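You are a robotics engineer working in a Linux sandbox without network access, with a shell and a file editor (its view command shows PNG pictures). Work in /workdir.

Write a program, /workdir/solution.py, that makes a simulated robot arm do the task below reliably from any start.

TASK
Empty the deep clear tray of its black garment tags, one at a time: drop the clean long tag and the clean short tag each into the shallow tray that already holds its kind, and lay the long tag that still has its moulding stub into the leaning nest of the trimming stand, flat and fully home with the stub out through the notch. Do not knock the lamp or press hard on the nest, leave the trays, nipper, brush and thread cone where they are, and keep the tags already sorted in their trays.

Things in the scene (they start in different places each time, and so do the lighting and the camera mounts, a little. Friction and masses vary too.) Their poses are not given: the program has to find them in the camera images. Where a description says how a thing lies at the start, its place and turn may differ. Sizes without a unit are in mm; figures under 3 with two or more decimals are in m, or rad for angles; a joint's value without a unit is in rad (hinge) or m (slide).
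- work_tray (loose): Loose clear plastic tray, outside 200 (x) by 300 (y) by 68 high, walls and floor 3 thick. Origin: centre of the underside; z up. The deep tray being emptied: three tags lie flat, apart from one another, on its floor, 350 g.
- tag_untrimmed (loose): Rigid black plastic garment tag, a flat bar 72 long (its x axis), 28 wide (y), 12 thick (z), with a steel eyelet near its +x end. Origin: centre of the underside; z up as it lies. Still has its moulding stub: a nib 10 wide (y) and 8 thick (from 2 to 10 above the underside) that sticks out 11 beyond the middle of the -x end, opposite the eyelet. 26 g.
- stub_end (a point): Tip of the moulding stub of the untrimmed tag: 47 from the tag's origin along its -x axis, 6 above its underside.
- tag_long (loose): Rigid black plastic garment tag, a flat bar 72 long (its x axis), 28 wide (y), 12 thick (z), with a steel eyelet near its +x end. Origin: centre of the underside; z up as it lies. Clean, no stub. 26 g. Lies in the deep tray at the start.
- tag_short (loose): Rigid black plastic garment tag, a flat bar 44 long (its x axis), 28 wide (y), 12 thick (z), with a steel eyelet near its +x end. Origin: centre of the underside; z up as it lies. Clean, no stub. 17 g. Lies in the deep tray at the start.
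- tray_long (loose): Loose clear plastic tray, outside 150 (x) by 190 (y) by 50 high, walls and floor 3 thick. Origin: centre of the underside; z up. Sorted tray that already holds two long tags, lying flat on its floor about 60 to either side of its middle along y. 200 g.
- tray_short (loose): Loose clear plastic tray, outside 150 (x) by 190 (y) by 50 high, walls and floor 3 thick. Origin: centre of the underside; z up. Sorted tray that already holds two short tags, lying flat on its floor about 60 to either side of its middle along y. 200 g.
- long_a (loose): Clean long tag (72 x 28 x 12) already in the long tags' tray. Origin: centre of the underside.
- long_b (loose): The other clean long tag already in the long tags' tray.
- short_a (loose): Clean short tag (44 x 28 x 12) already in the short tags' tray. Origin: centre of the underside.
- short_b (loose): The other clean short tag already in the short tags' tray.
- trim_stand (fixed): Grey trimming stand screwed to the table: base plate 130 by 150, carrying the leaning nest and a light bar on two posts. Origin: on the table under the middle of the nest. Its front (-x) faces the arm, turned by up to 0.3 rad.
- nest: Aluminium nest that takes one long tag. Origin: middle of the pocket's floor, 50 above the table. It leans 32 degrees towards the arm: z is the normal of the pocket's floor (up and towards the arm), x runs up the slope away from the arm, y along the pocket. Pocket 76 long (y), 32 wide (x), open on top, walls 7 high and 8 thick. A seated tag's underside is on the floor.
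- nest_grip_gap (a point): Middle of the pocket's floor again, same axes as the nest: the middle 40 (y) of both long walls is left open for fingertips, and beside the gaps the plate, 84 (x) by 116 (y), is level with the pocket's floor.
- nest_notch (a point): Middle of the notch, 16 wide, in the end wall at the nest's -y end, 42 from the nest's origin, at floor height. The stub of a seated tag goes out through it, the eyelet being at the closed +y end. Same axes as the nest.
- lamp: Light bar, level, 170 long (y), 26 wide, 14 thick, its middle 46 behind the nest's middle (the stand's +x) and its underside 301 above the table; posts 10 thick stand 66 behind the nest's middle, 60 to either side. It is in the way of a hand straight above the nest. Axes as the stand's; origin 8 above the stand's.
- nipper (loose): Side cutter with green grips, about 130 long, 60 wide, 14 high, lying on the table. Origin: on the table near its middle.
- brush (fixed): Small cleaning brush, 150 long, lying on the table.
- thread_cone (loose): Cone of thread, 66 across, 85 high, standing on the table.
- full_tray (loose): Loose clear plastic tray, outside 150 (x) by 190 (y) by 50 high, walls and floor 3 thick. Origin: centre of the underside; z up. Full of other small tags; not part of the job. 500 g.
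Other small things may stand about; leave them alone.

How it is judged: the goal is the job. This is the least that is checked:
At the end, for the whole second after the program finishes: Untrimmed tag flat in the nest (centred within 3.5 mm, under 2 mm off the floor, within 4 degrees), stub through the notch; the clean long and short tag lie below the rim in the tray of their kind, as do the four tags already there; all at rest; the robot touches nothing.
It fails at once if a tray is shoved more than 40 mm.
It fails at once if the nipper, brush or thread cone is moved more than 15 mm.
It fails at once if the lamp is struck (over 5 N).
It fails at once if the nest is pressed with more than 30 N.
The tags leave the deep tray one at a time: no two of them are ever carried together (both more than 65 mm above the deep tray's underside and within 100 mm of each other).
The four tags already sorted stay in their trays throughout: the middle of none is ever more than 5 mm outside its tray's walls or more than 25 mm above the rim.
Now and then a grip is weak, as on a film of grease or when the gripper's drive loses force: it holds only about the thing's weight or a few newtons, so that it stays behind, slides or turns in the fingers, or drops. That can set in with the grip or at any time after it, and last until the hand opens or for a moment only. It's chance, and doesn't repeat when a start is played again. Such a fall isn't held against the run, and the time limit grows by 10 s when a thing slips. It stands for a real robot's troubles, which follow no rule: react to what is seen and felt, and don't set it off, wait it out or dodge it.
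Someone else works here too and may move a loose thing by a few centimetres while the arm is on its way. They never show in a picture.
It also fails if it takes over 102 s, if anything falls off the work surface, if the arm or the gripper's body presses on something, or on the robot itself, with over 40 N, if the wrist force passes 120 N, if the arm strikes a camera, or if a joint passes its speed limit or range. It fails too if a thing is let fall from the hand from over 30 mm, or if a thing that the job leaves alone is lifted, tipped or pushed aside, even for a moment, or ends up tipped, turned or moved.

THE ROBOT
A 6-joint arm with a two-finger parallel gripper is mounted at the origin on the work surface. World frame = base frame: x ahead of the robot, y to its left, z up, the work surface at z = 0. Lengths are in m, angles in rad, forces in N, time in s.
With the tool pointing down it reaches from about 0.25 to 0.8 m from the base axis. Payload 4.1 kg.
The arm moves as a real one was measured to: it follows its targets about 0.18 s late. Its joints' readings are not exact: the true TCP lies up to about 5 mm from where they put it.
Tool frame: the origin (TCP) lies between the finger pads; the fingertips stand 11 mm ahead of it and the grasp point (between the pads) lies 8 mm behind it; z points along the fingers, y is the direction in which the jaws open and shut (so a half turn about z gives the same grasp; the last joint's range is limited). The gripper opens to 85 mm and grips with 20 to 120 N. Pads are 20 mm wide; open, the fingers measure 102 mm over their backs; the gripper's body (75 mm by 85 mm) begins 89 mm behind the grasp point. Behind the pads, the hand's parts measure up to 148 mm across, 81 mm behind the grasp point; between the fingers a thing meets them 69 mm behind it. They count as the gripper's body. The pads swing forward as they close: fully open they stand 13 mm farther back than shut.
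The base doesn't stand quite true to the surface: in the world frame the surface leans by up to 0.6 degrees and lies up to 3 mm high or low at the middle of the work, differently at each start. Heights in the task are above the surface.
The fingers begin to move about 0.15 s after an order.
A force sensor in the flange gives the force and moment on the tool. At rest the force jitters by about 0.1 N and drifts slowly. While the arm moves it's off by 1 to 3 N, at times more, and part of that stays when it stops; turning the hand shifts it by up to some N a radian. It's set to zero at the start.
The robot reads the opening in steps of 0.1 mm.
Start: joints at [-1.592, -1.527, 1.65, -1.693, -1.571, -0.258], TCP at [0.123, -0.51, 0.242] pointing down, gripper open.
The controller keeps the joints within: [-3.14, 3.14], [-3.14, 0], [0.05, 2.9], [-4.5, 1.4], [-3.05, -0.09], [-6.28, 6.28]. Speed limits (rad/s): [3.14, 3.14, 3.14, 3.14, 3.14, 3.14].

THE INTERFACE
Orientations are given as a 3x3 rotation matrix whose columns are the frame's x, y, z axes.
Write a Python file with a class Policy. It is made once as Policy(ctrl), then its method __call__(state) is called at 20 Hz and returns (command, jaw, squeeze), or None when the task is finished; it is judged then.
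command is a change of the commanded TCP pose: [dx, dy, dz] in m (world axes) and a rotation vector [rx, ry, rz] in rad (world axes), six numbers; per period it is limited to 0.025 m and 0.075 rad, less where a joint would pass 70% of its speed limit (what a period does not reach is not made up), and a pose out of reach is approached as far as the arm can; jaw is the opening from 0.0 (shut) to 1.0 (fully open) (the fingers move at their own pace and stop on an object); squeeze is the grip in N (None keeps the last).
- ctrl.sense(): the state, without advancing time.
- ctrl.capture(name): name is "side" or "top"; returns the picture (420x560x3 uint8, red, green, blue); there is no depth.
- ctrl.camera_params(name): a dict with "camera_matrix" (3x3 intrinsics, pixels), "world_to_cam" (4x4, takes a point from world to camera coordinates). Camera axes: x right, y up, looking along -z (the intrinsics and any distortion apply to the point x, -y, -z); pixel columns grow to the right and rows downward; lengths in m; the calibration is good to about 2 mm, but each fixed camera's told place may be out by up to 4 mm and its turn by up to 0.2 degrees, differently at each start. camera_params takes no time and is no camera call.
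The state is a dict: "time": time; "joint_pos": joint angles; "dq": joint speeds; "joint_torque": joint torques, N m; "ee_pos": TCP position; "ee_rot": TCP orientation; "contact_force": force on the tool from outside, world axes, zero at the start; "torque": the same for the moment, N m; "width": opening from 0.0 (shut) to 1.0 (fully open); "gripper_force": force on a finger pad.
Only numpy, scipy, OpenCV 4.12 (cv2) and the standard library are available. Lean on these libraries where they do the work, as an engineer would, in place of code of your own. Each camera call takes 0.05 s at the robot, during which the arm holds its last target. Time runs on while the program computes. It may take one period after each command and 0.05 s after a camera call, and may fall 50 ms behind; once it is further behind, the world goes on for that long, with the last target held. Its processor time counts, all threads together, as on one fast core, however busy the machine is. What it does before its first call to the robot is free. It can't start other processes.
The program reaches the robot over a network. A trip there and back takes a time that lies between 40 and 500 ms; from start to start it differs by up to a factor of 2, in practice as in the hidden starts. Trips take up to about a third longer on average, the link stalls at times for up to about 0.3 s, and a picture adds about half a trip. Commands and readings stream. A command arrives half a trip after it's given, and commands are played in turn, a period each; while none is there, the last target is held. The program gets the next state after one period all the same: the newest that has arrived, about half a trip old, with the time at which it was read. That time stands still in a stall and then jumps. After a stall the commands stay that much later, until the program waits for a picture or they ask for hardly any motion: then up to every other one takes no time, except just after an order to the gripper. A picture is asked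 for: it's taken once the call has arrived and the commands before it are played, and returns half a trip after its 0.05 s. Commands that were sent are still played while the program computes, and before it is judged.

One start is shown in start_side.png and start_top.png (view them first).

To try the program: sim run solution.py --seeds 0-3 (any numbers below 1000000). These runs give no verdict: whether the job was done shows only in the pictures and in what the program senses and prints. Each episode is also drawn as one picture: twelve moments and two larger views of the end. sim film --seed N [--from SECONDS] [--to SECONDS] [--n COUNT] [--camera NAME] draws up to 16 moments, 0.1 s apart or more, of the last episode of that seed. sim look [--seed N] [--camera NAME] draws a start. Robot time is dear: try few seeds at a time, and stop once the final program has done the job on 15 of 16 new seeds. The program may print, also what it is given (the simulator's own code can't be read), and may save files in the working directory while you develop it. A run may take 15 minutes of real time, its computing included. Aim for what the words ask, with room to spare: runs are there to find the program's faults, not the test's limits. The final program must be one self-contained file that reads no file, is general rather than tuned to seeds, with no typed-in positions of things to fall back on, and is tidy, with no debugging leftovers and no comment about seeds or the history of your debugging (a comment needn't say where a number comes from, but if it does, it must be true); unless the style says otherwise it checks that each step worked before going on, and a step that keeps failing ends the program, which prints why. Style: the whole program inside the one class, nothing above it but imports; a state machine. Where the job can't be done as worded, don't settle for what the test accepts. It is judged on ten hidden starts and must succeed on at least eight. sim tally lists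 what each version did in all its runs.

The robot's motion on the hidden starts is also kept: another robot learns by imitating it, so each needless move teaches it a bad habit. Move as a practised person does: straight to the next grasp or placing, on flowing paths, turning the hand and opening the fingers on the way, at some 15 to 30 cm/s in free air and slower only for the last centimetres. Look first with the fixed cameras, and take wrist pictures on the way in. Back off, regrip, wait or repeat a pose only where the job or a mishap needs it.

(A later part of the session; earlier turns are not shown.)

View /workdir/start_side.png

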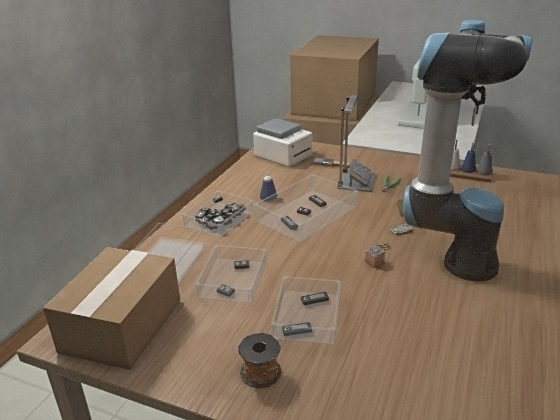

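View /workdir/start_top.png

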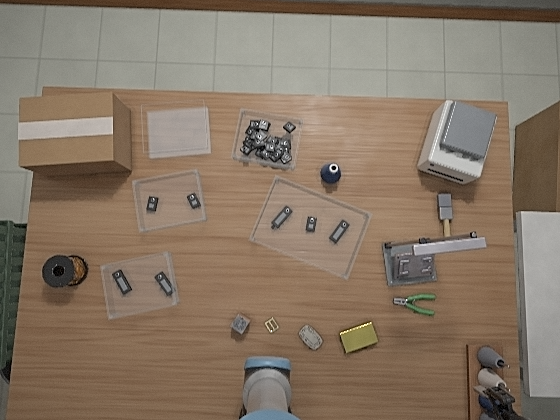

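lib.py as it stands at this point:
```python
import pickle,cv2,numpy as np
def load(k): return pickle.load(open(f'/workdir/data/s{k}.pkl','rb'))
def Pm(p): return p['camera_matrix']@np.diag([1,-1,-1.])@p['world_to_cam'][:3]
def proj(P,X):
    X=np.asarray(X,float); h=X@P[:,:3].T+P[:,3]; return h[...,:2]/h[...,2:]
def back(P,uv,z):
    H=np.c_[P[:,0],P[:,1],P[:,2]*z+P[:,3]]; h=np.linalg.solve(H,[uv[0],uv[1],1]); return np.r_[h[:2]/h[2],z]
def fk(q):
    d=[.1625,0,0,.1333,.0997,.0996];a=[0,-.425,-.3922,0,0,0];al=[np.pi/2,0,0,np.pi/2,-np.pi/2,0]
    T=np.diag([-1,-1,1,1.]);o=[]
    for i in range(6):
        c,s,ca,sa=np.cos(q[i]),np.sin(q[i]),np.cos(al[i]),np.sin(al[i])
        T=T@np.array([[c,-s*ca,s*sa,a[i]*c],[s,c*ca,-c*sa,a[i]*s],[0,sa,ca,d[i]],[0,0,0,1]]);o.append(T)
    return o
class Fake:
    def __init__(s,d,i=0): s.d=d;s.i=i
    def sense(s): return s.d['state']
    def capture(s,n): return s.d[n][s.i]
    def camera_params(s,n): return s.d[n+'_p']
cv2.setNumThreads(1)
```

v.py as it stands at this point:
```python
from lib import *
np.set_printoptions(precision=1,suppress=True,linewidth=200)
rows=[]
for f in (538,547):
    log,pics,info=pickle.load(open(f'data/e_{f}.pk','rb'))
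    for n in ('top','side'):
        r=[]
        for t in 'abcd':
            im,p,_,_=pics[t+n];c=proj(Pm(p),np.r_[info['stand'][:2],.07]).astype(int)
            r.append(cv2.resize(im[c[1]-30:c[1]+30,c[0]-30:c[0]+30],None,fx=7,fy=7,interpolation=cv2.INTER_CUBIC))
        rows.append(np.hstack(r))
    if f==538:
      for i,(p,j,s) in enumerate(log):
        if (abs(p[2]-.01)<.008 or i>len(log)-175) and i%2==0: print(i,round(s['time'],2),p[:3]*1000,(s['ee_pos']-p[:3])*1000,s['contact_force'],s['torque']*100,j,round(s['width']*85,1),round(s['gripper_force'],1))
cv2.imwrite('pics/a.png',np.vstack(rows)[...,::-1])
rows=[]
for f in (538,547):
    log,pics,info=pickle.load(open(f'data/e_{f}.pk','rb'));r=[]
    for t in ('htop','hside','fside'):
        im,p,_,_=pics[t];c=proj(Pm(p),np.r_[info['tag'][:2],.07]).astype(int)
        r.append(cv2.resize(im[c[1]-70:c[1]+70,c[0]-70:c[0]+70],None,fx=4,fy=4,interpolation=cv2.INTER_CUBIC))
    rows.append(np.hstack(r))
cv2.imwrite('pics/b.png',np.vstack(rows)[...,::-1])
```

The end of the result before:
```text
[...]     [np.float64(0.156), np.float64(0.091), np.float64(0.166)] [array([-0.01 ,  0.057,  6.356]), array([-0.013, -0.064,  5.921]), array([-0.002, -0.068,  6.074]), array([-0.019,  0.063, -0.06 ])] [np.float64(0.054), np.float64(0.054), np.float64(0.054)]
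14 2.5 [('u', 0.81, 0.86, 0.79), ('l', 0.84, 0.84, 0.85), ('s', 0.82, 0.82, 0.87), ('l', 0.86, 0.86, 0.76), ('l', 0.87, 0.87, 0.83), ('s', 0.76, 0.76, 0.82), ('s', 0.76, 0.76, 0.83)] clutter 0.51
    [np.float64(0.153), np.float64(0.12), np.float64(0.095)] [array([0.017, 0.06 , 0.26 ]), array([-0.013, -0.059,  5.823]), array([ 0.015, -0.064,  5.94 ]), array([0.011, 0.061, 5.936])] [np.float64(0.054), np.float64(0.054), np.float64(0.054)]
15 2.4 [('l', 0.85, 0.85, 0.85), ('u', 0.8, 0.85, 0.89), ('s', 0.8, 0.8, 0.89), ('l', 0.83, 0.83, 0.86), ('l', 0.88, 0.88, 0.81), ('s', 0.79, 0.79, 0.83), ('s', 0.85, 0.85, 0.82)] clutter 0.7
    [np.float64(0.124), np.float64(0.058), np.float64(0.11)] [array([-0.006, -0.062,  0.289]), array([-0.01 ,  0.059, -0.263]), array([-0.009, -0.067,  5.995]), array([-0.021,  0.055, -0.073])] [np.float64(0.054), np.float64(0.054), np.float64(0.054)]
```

```bash
cd /workdir; cat > dev_base.py <<'E'


import pickle, time
np.set_printoptions(precision=1,suppress=True,linewidth=200)
class Rec:
    def __init__(s,c,o): s.c=c;s.o=o;s.pics=[]
    def sense(s): return s.c.sense()
    def camera_params(s,n): return s.c.camera_params(n)
    def capture(s,n):
        im=s.c.capture(n);s.pics.append(dict(name=n,img=im,p=s.c.camera_params(n),st=s.c.sense(),pose=s.o.pose.copy(),state=s.o.sname,i=len(s.o.log)));return im
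class Policy(Policy):
    def __init__(s,ctrl):
        s.log=[];s.sname='';s.notes={};s.seq=[]
        for n in STATES:
            if hasattr(s,n): setattr(s,n,s.wrap(n,getattr(s,n)))
        super().__init__(Rec(ctrl,s))
    def wrap(s,n,f):
        def g():
            s.sname=n;s.seq.append('%s%s@%.1f'%(n[1:],'('+s.tag.kind[0]+')' if n=='_reach' else '',s.now['time']))
            return (yield from f())
        return g
    def __call__(s,st):
        try: r=super().__call__(st)
        except Exception:
            import traceback;traceback.print_exc();print(traceback.format_exc());r=None
        s.log.append((s.pose.copy(),s.opening,st,s.sname))
        if r is None or len(s.log)%100==0:
            key='%04d%04d'%(abs(s.stand[0])*1e4,abs(s.stand[1])*1e4) if hasattr(s,'stand') else 'x'
            pickle.dump(dict(log=s.log,pics=s.ctrl.pics,notes=s.notes,stand=getattr(s,'stand',0),nest=getattr(s,'nest_seen',0),floor=s.floor_error),open('/workdir/runs/%s.pk'%key,'wb'))
            if r is None: print(key,' '.join(s.seq),'floor %.1f'%((s.floor_error or 0)*1000),'drift',(st['ee_pos']-s.pose[:3])*1000)
        return r
    def _track(s,view,tag,reach):
        b=tag.pose.copy();r=super()._track(view,tag,reach)
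        if not r or abs(b-tag.pose).max()>0: print('  track %.1f'%s.now['time'],view.name,tag.kind,r,(tag.pose-b)*[1000,1000,57])
        return r
STATES='_survey _choose _reach _grasp _sort _present _insert _inspect _recover _search _unstick _put_back _let_go'.split()
E
cat > dev_probe.py <<'E'
class Policy(Policy):
    def _present(s):
        seat=s._hand_at(s._nest_plane(),[0,0,np.pi/2]);R=s._nest_plane()[0]
        yield from s._travel(s._raised(seat,.11)-np.r_[R[:,0]*.04,0,0,0])
        yield from s._arrive(.0005);s._look('top');s._look('side')
        yield from s._move((s._raised(seat,.06),.15))
        yield from s._arrive(.0005);s._look('top');s._look('side')
        yield from s._move((s._raised(seat,.03),.15))
        yield from s._arrive(.0005)
        off=s._measure_held(s._look('top'),s._look('side'));s.seat=s.pose-np.r_[R@off,0,0,0]
        print('  offset',off*1000-[0,0,30]);s.notes['nominal']=seat
        return s._insert
    def wr(s):
        w=[]
        for _ in range(6): w.append(np.r_[s.now['contact_force'],s.now['torque']]);yield from s._step(s.pose)
        return np.mean(w,0)
    def _insert(s):
        R=s._nest_plane()[0];at=lambda v:s.seat+np.r_[R@v,0,0,0];loc=lambda p:R.T@(p-s.seat[:3]);zs=[]
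        for o in [(0,0),(3,0),(-3,0),(0,3),(0,-3),(3,3),(-3,3),(3,-3),(-3,-3)]:
            o=np.array(o)/1000;z=zs[0]+.0015 if zs else .0115
            yield from s._move((np.r_[s.pose[:3]+R[:,2]*(.002 if zs else 0),s.pose[3:]],.03),(at(np.r_[o,z]),.05));yield from s._arrive(.0005)
            w0=yield from s.wr()
            t=yield from s._feel(-R[:,2],z+.007,.005,.0016)
            if t is None: raise s.Failure('none')
            yield from s._until(lambda:False,.4);w=(yield from s.wr())-w0
            zs.append(loc(t)[2]);print('  touch',loc(t)*1000,R.T@w[:3],R.T@w[3:]*100);s.notes.setdefault('touch',[]).append((t,w))
            if zs[-1]<.0035 or zs[-1]<zs[0]-.002: break
        mid=loc(t)+[0,0,.0015];mid[:2]=o;hits=[]
        for ax in (0,1):
            h=[]
            for sg in (-1,1):
                yield from s._move((at(mid),.03));yield from s._arrive(.0003);w0=yield from s.wr()
                q=yield from s._feel(sg*R[:,ax],.006,.003,.0012)
                h.append(np.nan if q is None else loc(q)[ax])
            hits.append(h)
            if not np.isnan(h).any(): mid[ax]=np.mean(h)
        print('  walls',np.array(hits)*1000,'centre',mid*1000-[0,0,1.5]);s.notes['truth']=at(mid-[0,0,.0015])[:3];s.notes['hits']=hits
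        yield from s._move((at(mid-[0,0,.001]),.03));yield from s._arrive(.0005)
        yield from s._release()
        yield from s._move((s._raised(s.seat, 0.03), s.NEAR), (s._raised(s.seat, 0.12), 0.2))
        s.todo.remove(s.tag)
        return s._choose
E
mkdir -p runs; cat solution.py dev_base.py dev_probe.py > dev.py; sim run dev.py --seeds 0-3
```

```text
seed 0: ran (51.62 s, 1.43 s of it while the program computed)
  peaks (forces smoothed over 0.04 s; joint_speed as a share of its limit): {'wrist_N': 26.85, 'joint_speed': 0.49}
  printed:
      track 13.7 side short True [3.7 1.3 0.7]
      track 21.2 side long True [ 3.2 -1.1 -0.8]
      offset [ 0.3 -5.9 -3.9]
      touch [-0.  -0.  -4.1] [-0.2 -0.2  2.5] [ 0.9 14.   0.2]
      walls [[-3.  1.]
     [nan nan]] centre [-1.   0.  -4.1]
    Done: the clean tags are sorted and the untrimmed tag is seated.
    53063423 survey@0.0 choose@0.0 reach(s)@0.0 grasp@4.4 sort@8.2 choose@11.9 reach(l)@11.9 grasp@13.7 sort@15.5 choose@18.8 reach(u)@18.8 grasp@21.2 present@23.0 insert@28.6 choose@49.6 inspect@49.6 floor -0.1 drift [ 5.1  0.7 -7.9]
seed 1: ran (14.67 s, 1.01 s of it while the program computed)
  peaks (forces smoothed over 0.04 s; joint_speed as a share of its limit): {'wrist_N': 28.91, 'joint_speed': 0.27}
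  printed:
      track 13.0 side long False [0. 0. 0.]
    Stopped: search.
    46554090 survey@0.0 choose@0.0 reach(l)@0.0 grasp@3.5 sort@7.3 choose@11.2 reach(s)@11.2 search@13.0 floor -1.6 drift [0.8 1.5 0.5]
seed 2: ran (51.39 s, 1.19 s of it while the program computed)
  peaks (forces smoothed over 0.04 s; joint_speed as a share of its limit): {'wrist_N': 39.98, 'joint_speed': 0.46}
  printed:
      track 20.4 side short True [2.9 2.1 4. ]
      offset [ 4.8 -7.6 -4.8]
      touch [-0. -0. -1.] [-3.   0.9 14.6] [59.3 83.5  6.8]
      walls [[nan nan]
     [nan nan]] centre [ 0.  0. -1.]
    Done: the clean tags are sorted and the untrimmed tag is seated.
    55952420 survey@0.0 choose@0.0 reach(l)@0.0 grasp@4.0 sort@8.4 choose@12.0 reach(s)@12.0 grasp@13.7 sort@15.6 choose@19.1 reach(u)@19.1 grasp@20.4 present@22.4 insert@28.2 choose@49.4 inspect@49.4 floor -2.8 drift [ 3.8 -0.7 -5.3]
seed 3: ran (50.05 s, 0.96 s of it while the program computed)
  peaks (forces smoothed over 0.04 s; joint_speed as a share of its limit): {'wrist_N': 40.05, 'joint_speed': 0.5}
  printed:
      track 14.1 side short True [ 3.1 -2.7  1.1]
      track 21.3 side long True [-0.4 -4.1 -3.4]
      offset [ 1.  -7.   4.1]
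      touch [-0.  -0.  -4.5] [-1.   0.2 18.9] [ 15.6 -11.    0.6]
      walls [[-1.3  1.8]
     [ nan  5.2]] centre [ 0.3  0.  -4.5]
    Done: the clean tags are sorted and the untrimmed tag is seated.
    59512331 survey@0.0 choose@0.0 reach(s)@0.0 grasp@3.8 sort@8.5 choose@12.3 reach(l)@12.3 grasp@14.1 sort@15.9 choose@19.6 reach(u)@19.6 grasp@21.3 present@23.1 insert@29.2 choose@48.1 inspect@48.1 floor -6.2 drift [ 4.3  0.2 -6.2]
seed 0 drawn, picture: /workdir/pics/film_22_0.png
seed 1 drawn, picture: /workdir/pics/film_22_1.png
seed 2 drawn, picture: /workdir/pics/film_22_2.png
seed 3 drawn, picture: /workdir/pics/film_22_3.png
4 run
```

```bash
cd /workdir; cat > v.py <<'E'
from lib import *
np.set_printoptions(precision=1,suppress=True,linewidth=200)
rows=[]
for f in ('53063423','55952420','59512331'):
    d=pickle.load(open(f'runs/{f}.pk','rb'))
    for n in ('top','side'):
        r=[]
        for p in [p for p in d['pics'] if p['name']==n and p['state'] in('_present','_inspect')]:
            c=proj(Pm(p['p']),d['nest'][n] if p['state']=='_inspect' else p['pose'][:3]).astype(int)
            r.append(cv2.resize(p['img'][c[1]-20:c[1]+20,c[0]-28:c[0]+28],None,fx=7,fy=7,interpolation=cv2.INTER_CUBIC))
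        rows.append(np.hstack(r))
cv2.imwrite('pics/a.png',np.vstack(rows)[...,::-1])
d=pickle.load(open(f'runs/46554090.pk','rb'))
cv2.imwrite('pics/b.png',np.hstack([cv2.resize(p['img'][130:360,150:380,::-1],None,fx=3,fy=3,interpolation=cv2.INTER_CUBIC) for p in d['pics'][-2:]]))
d=pickle.load(open(f'runs/59512331.pk','rb'))
for i,(p,j,s,n) in enumerate(d['log']):
    if 5<s['time']<13 and i%2==0: print(n,round(s['time'],2),p[:3]*1000,(s['ee_pos']-p[:3])*1000,s['contact_force'],round(j*1000),round(s['width']*85,1),round(s['gripper_force'],1))
E
python3 v.py
```

View /workdir/pics/a.png

View /workdir/pics/b.png

```text
_grasp 5.02 [422.8 -39.8  19.7] [-0.1  0.   5. ] [-2.  -0.3 -0.9] 54 53.9 0.0
_grasp 5.12 [422.8 -39.8  19.3] [-0.1  0.   2.3] [-1.7 -0.5 -0.2] 54 53.9 0.0
_grasp 5.22 [422.8 -39.8  18.5] [-0.1  0.   1.8] [-2.5 -0.1 -0.8] 54 53.9 0.0
_grasp 5.32 [422.8 -39.8  17.7] [-0.   0.   2.2] [-2.3 -0.2 -0.1] 54 53.9 0.0
_grasp 5.42 [422.8 -39.8  16.9] [-0.  -0.   2.6] [-2.2 -0.2 -0.4] 54 53.9 0.0
_grasp 5.52 [422.8 -39.8  16.2] [-0.  -0.   2.6] [-2.1  0.3 -0.4] 54 53.9 0.0
_grasp 5.62 [422.8 -39.8  15.4] [-0.  -0.   2.6] [-1.9 -0.2 -0.6] 54 53.9 0.0
_grasp 5.72 [422.8 -39.8  14.7] [-0.  -0.   2.6] [-2.  -0.1  0.1] 54 53.9 0.0
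_grasp 5.82 [422.8 -39.8  13.9] [-0.  -0.   2.6] [-1.5 -0.3  0. ] 54 53.9 0.0
_grasp 5.92 [422.8 -39.8  13.2] [-0.  -0.   2.6] [-2.3 -0.2 -0.5] 54 53.9 0.0
_grasp 6.02 [422.8 -39.8  12.4] [-0.   0.   2.6] [-2.1  0.2 -0.6] 54 53.9 0.0
_grasp 6.12 [422.8 -39.8  11.6] [-0.   0.   2.6] [-2.3  0.  -0.1] 54 53.9 0.0
_grasp 6.22 [422.8 -39.8  10.9] [-0.   0.   2.6] [-2.6 -0.1  0.2] 54 53.9 0.0
_grasp 6.32 [422.8 -39.8  10.1] [-0.  -0.   2.6] [-2.2  0.   0. ] 54 53.9 0.0
_grasp 6.42 [422.8 -39.8   9.4] [-0.   0.   2.6] [-2.1 -0.  -0.2] 54 53.9 0.0
_grasp 6.52 [422.8 -39.8   8.6] [-0.   0.   2.6] [-2.6 -0.2  0.2] 54 53.9 0.0
_grasp 6.62 [422.8 -39.8   7.9] [-0.   0.   2.6] [-2.   0.2  0.5] 54 53.9 0.0
_grasp 6.72 [422.8 -39.8   7.1] [-0.   0.   2.6] [-2.4  0.1  0.1] 54 53.9 0.0
_grasp 6.82 [422.8 -39.8   6.3] [-0.   0.   2.6] [-2.4 -0.3  0.3] 54 53.9 0.0
_grasp 6.92 [422.8 -39.8   5.6] [-0.  -0.   2.6] [-2.2 -0.1 -0.2] 54 53.9 0.0
_grasp 7.02 [422.8 -39.8   4.9] [-0.  -0.   2.6] [-2.6 -0.3  0.1] 54 53.9 0.0
_grasp 7.12 [422.8 -39.8   4.1] [-0.   0.   2.6] [-2.3 -0.4 -0.2] 54 53.9 0.0
_grasp 7.22 [422.8 -39.8   3.3] [-0.   0.   2.6] [-2.1 -0.6 -0.5] 54 53.9 0.0
_grasp 7.32 [422.8 -39.8   2.6] [-0.   0.   2.6] [-2.6 -0.3 -0.5] 54 53.9 0.0
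_grasp 7.42 [422.8 -39.8   1.8] [-0.  -0.   2.6] [-2.6 -0.1 -0.4] 54 53.9 0.0
_grasp 7.52 [422.8 -39.8   2.9] [ 0.1 -0.   1. ] [-7.4  0.9 16.1] 54 53.9 8.4
_grasp 7.62 [422.8 -39.8   6.6] [ 0.6 -0.1 -2.9] [-11.1   1.9  32.1] 54 54.1 16.2
_grasp 7.72 [422.8 -39.8   9.9] [ 1.  -0.2 -6.2] [-13.    2.3  39.3] 54 54.1 19.8
_grasp 7.82 [422.8 -39.8  10.5] [ 0.8 -0.2 -6.5] [ 0.8 -0.3  3.7] 54 54.1 1.8
_grasp 7.92 [422.8 -39.8  10.5] [ 0.   0.  -4.9] [-2.4 -0.5 -0.6] 54 53.9 0.0
_grasp 8.02 [422.8 -39.8  10.5] [ 0.  -0.  -2.3] [-2.5 -0.3 -0.1] 0 53.9 0.0
_grasp 8.12 [422.8 -39.8  10.5] [ 0.  -0.  -0.8] [-2.4 -0.8 -0.4] 0 53.9 0.0
_grasp 8.22 [422.8 -39.8  10.5] [ 0.   0.  -0.3] [-2.4 -0.4 -1. ] 0 53.9 0.0
_grasp 8.32 [422.8 -39.8  10.5] [ 0.  -0.  -0.1] [-2.5 -0.8 -1.1] 0 44.4 0.0
_grasp 8.42 [422.8 -39.8  10.5] [-0. -0. -0.] [-2.4 -0.5 -1.2] 0 29.5 0.0
_sort 8.52 [422.8 -39.8  12.5] [ 0.4 -0.2 -1.6] [-3.9  0.1  7.5] 0 24.3 45.4
_sort 8.62 [422.8 -39.8  22.5] [  0.3  -0.2 -11.6] [-4.2  0.3  7.1] 0 24.3 45.4
_sort 8.72 [422.8 -39.8  40.5] [  0.3  -0.1 -29.6] [-2.6 -0.2 -0.1] 0 24.3 44.7
_sort 8.82 [422.8 -39.8  60.5] [ -0.2   0.1 -47.8] [-2.2 -0.3 -2.2] 0 24.3 44.6
_sort 8.92 [422.5 -38.2  79.6] [  0.1  -1.6 -59.2] [-2.3 -0.5 -2. ] 0 24.3 44.6
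_sort 9.02 [420.3 -27.5  93.9] [  2.6 -12.4 -59.3] [-2.  -0.2 -1.8] 0 24.3 44.6
_sort 9.12 [415.7  -5.3 101.9] [  7.4 -34.6 -49.5] [-1.4 -0.7 -1.3] 0 24.3 44.7
_sort 9.22 [410.2  21.4 107.5] [ 12.7 -59.3 -36.8] [-2.4 -0.8 -0.3] 0 24.3 44.7
_sort 9.32 [404.6  48.3 112.2] [ 16.6 -77.7 -26.2] [-2.4 -2.4 -0.5] 0 24.3 44.7
_sort 9.42 [399.   75.5 114.6] [ 18.8 -87.4 -17.9] [-3.1 -0.9  0.1] 0 24.3 44.7
_sort 9.52 [393.3 102.9 115. ] [ 19.7 -91.4 -11. ] [-2.2 -1.2 -0.1] 0 24.3 44.6
_sort 9.62 [387.6 130.3 115. ] [ 20.2 -93.1  -5.6] [-2.5 -0.9  0. ] 0 24.3 44.6
_sort 9.72 [382.  157.7 115. ] [ 20.4 -93.8  -2.2] [-1.9 -0.9 -0.5] 0 24.3 44.7
_sort 9.82 [376.3 185.2 115. ] [ 20.5 -94.1  -0.8] [-1.7 -0.3 -0.3] 0 24.3 44.6
_sort 9.92 [370.6 212.6 115. ] [ 20.5 -94.3  -0.3] [-2.  -0.3 -0.3] 0 24.3 44.7
_sort 10.02 [365.  239.9 114.3] [ 20.5 -94.2   0.7] [-2.2  0.4 -1.5] 0 24.3 44.6
_sort 10.12 [359.4 266.9 110.7] [ 20.4 -93.9   4.3] [-2.8 -0.1 -0.9] 0 24.3 44.6
_sort 10.22 [353.9 293.5 104.5] [ 20.3 -93.2  10.5] [-2.  -0.7 -0.8] 0 24.3 44.6
_sort 10.32 [348.5 319.8  97.6] [ 20.1 -92.2  16.6] [-2.4 -1.4 -0.5] 0 24.3 44.7
_sort 10.42 [344.1 340.6  92.2] [ 18.9 -86.   19.5] [-3.1 -1.1 -1. ] 0 24.3 44.7
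_sort 10.52 [342.3 349.7  89.8] [ 15.2 -68.3  17. ] [-2.4 -0.  -0.5] 0 24.3 44.7
_sort 10.62 [342.  350.9  89.5] [ 10.  -43.6  11.2] [-2.3 -1.  -1.4] 0 24.3 44.6
_sort 10.96 [342.  350.9  87.7] [ 0.4 -1.9  2.3] [-2.3  0.2 -0.7] 0 24.3 44.6
_sort 11.06 [342.  350.9  78.8] [ 0.1 -0.6 10.9] [-2.2 -0.1 -0.4] 0 24.3 44.6
_sort 11.16 [342.  350.9  62.5] [ 0.  -0.2 26.9] [-1.8 -0.2 -0.7] 0 24.3 44.6
_sort 11.26 [342.  350.9  45.2] [ 0.1 -0.  42.4] [-2.  -0.1 -0.2] 0 24.3 44.7
_sort 11.36 [342.  350.9  31.1] [ 0.2  0.1 49.4] [-2.3  0.2  0.8] 0 24.3 44.7
_sort 11.46 [342.  350.9  22.1] [ 0.3  0.2 45.7] [-2.5 -0.3 -0.3] 0 24.3 44.7
_sort 11.56 [342.  350.9  17.6] [ 0.3  0.2 34.7] [-2.2  0.3 -0.7] 0 24.3 44.6
_sort 11.66 [342.  350.9  16.6] [ 0.1  0.1 21.5] [-1.8 -0.4 -0.9] 0 24.3 44.6
_sort 11.76 [342.  350.9  16.5] [-0.  -0.  10.9] [-1.8 -0.1 -1.2] 0 24.3 44.6
_sort 11.86 [342.  350.9  16.5] [-0.1 -0.   4.5] [-1.7  0.2 -1.5] 0 24.3 44.6
_sort 11.96 [342.  350.9  16.5] [-0.1 -0.1  1.6] [-1.6  0.6 -1. ] 40 24.3 44.6
_sort 12.06 [342.  350.9  16.5] [-0.1 -0.   0.5] [-2.   0.  -0.4] 40 24.3 44.7
_sort 12.16 [342.  350.9  16.5] [-0.  -0.   0.2] [-1.9 -0.  -0.9] 40 24.3 44.6
_reach 12.26 [342.  350.9  16.9] [-0.1 -0.  -0.4] [-1.6  0.1 -0. ] 54 34.0 0.0
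_reach 12.36 [342.  350.9  22.3] [-0.   0.  -5.7] [-1.5  0.1 -0.2] 54 40.0 0.0
_reach 12.46 [342.  350.9  36.9] [ -0.    0.  -20.3] [-1.9 -0.2 -0.4] 54 40.0 0.0
_reach 12.56 [342.  350.9  56.5] [ -0.1  -0.1 -39.3] [-1.7  0.1 -0.7] 54 42.4 0.0
_reach 12.66 [342.3 350.1  76.1] [ -0.4   0.7 -54.4] [-2.2 -0.2 -1.5] 54 53.8 0.0
_reach 12.76 [344.8 342.3  92.1] [ -2.9   8.6 -59.3] [-2.1 -0.1 -1.5] 54 53.9 0.0
_reach 12.86 [351.2 322.7 102.1] [ -8.9  28.2 -52.9] [-2.3  0.3 -1.5] 54 53.9 0.0
_reach 12.96 [359.4 297.2 108.9] [-16.6  52.6 -41.4] [-1.5  0.8 -0.4] 54 53.9 0.0
```

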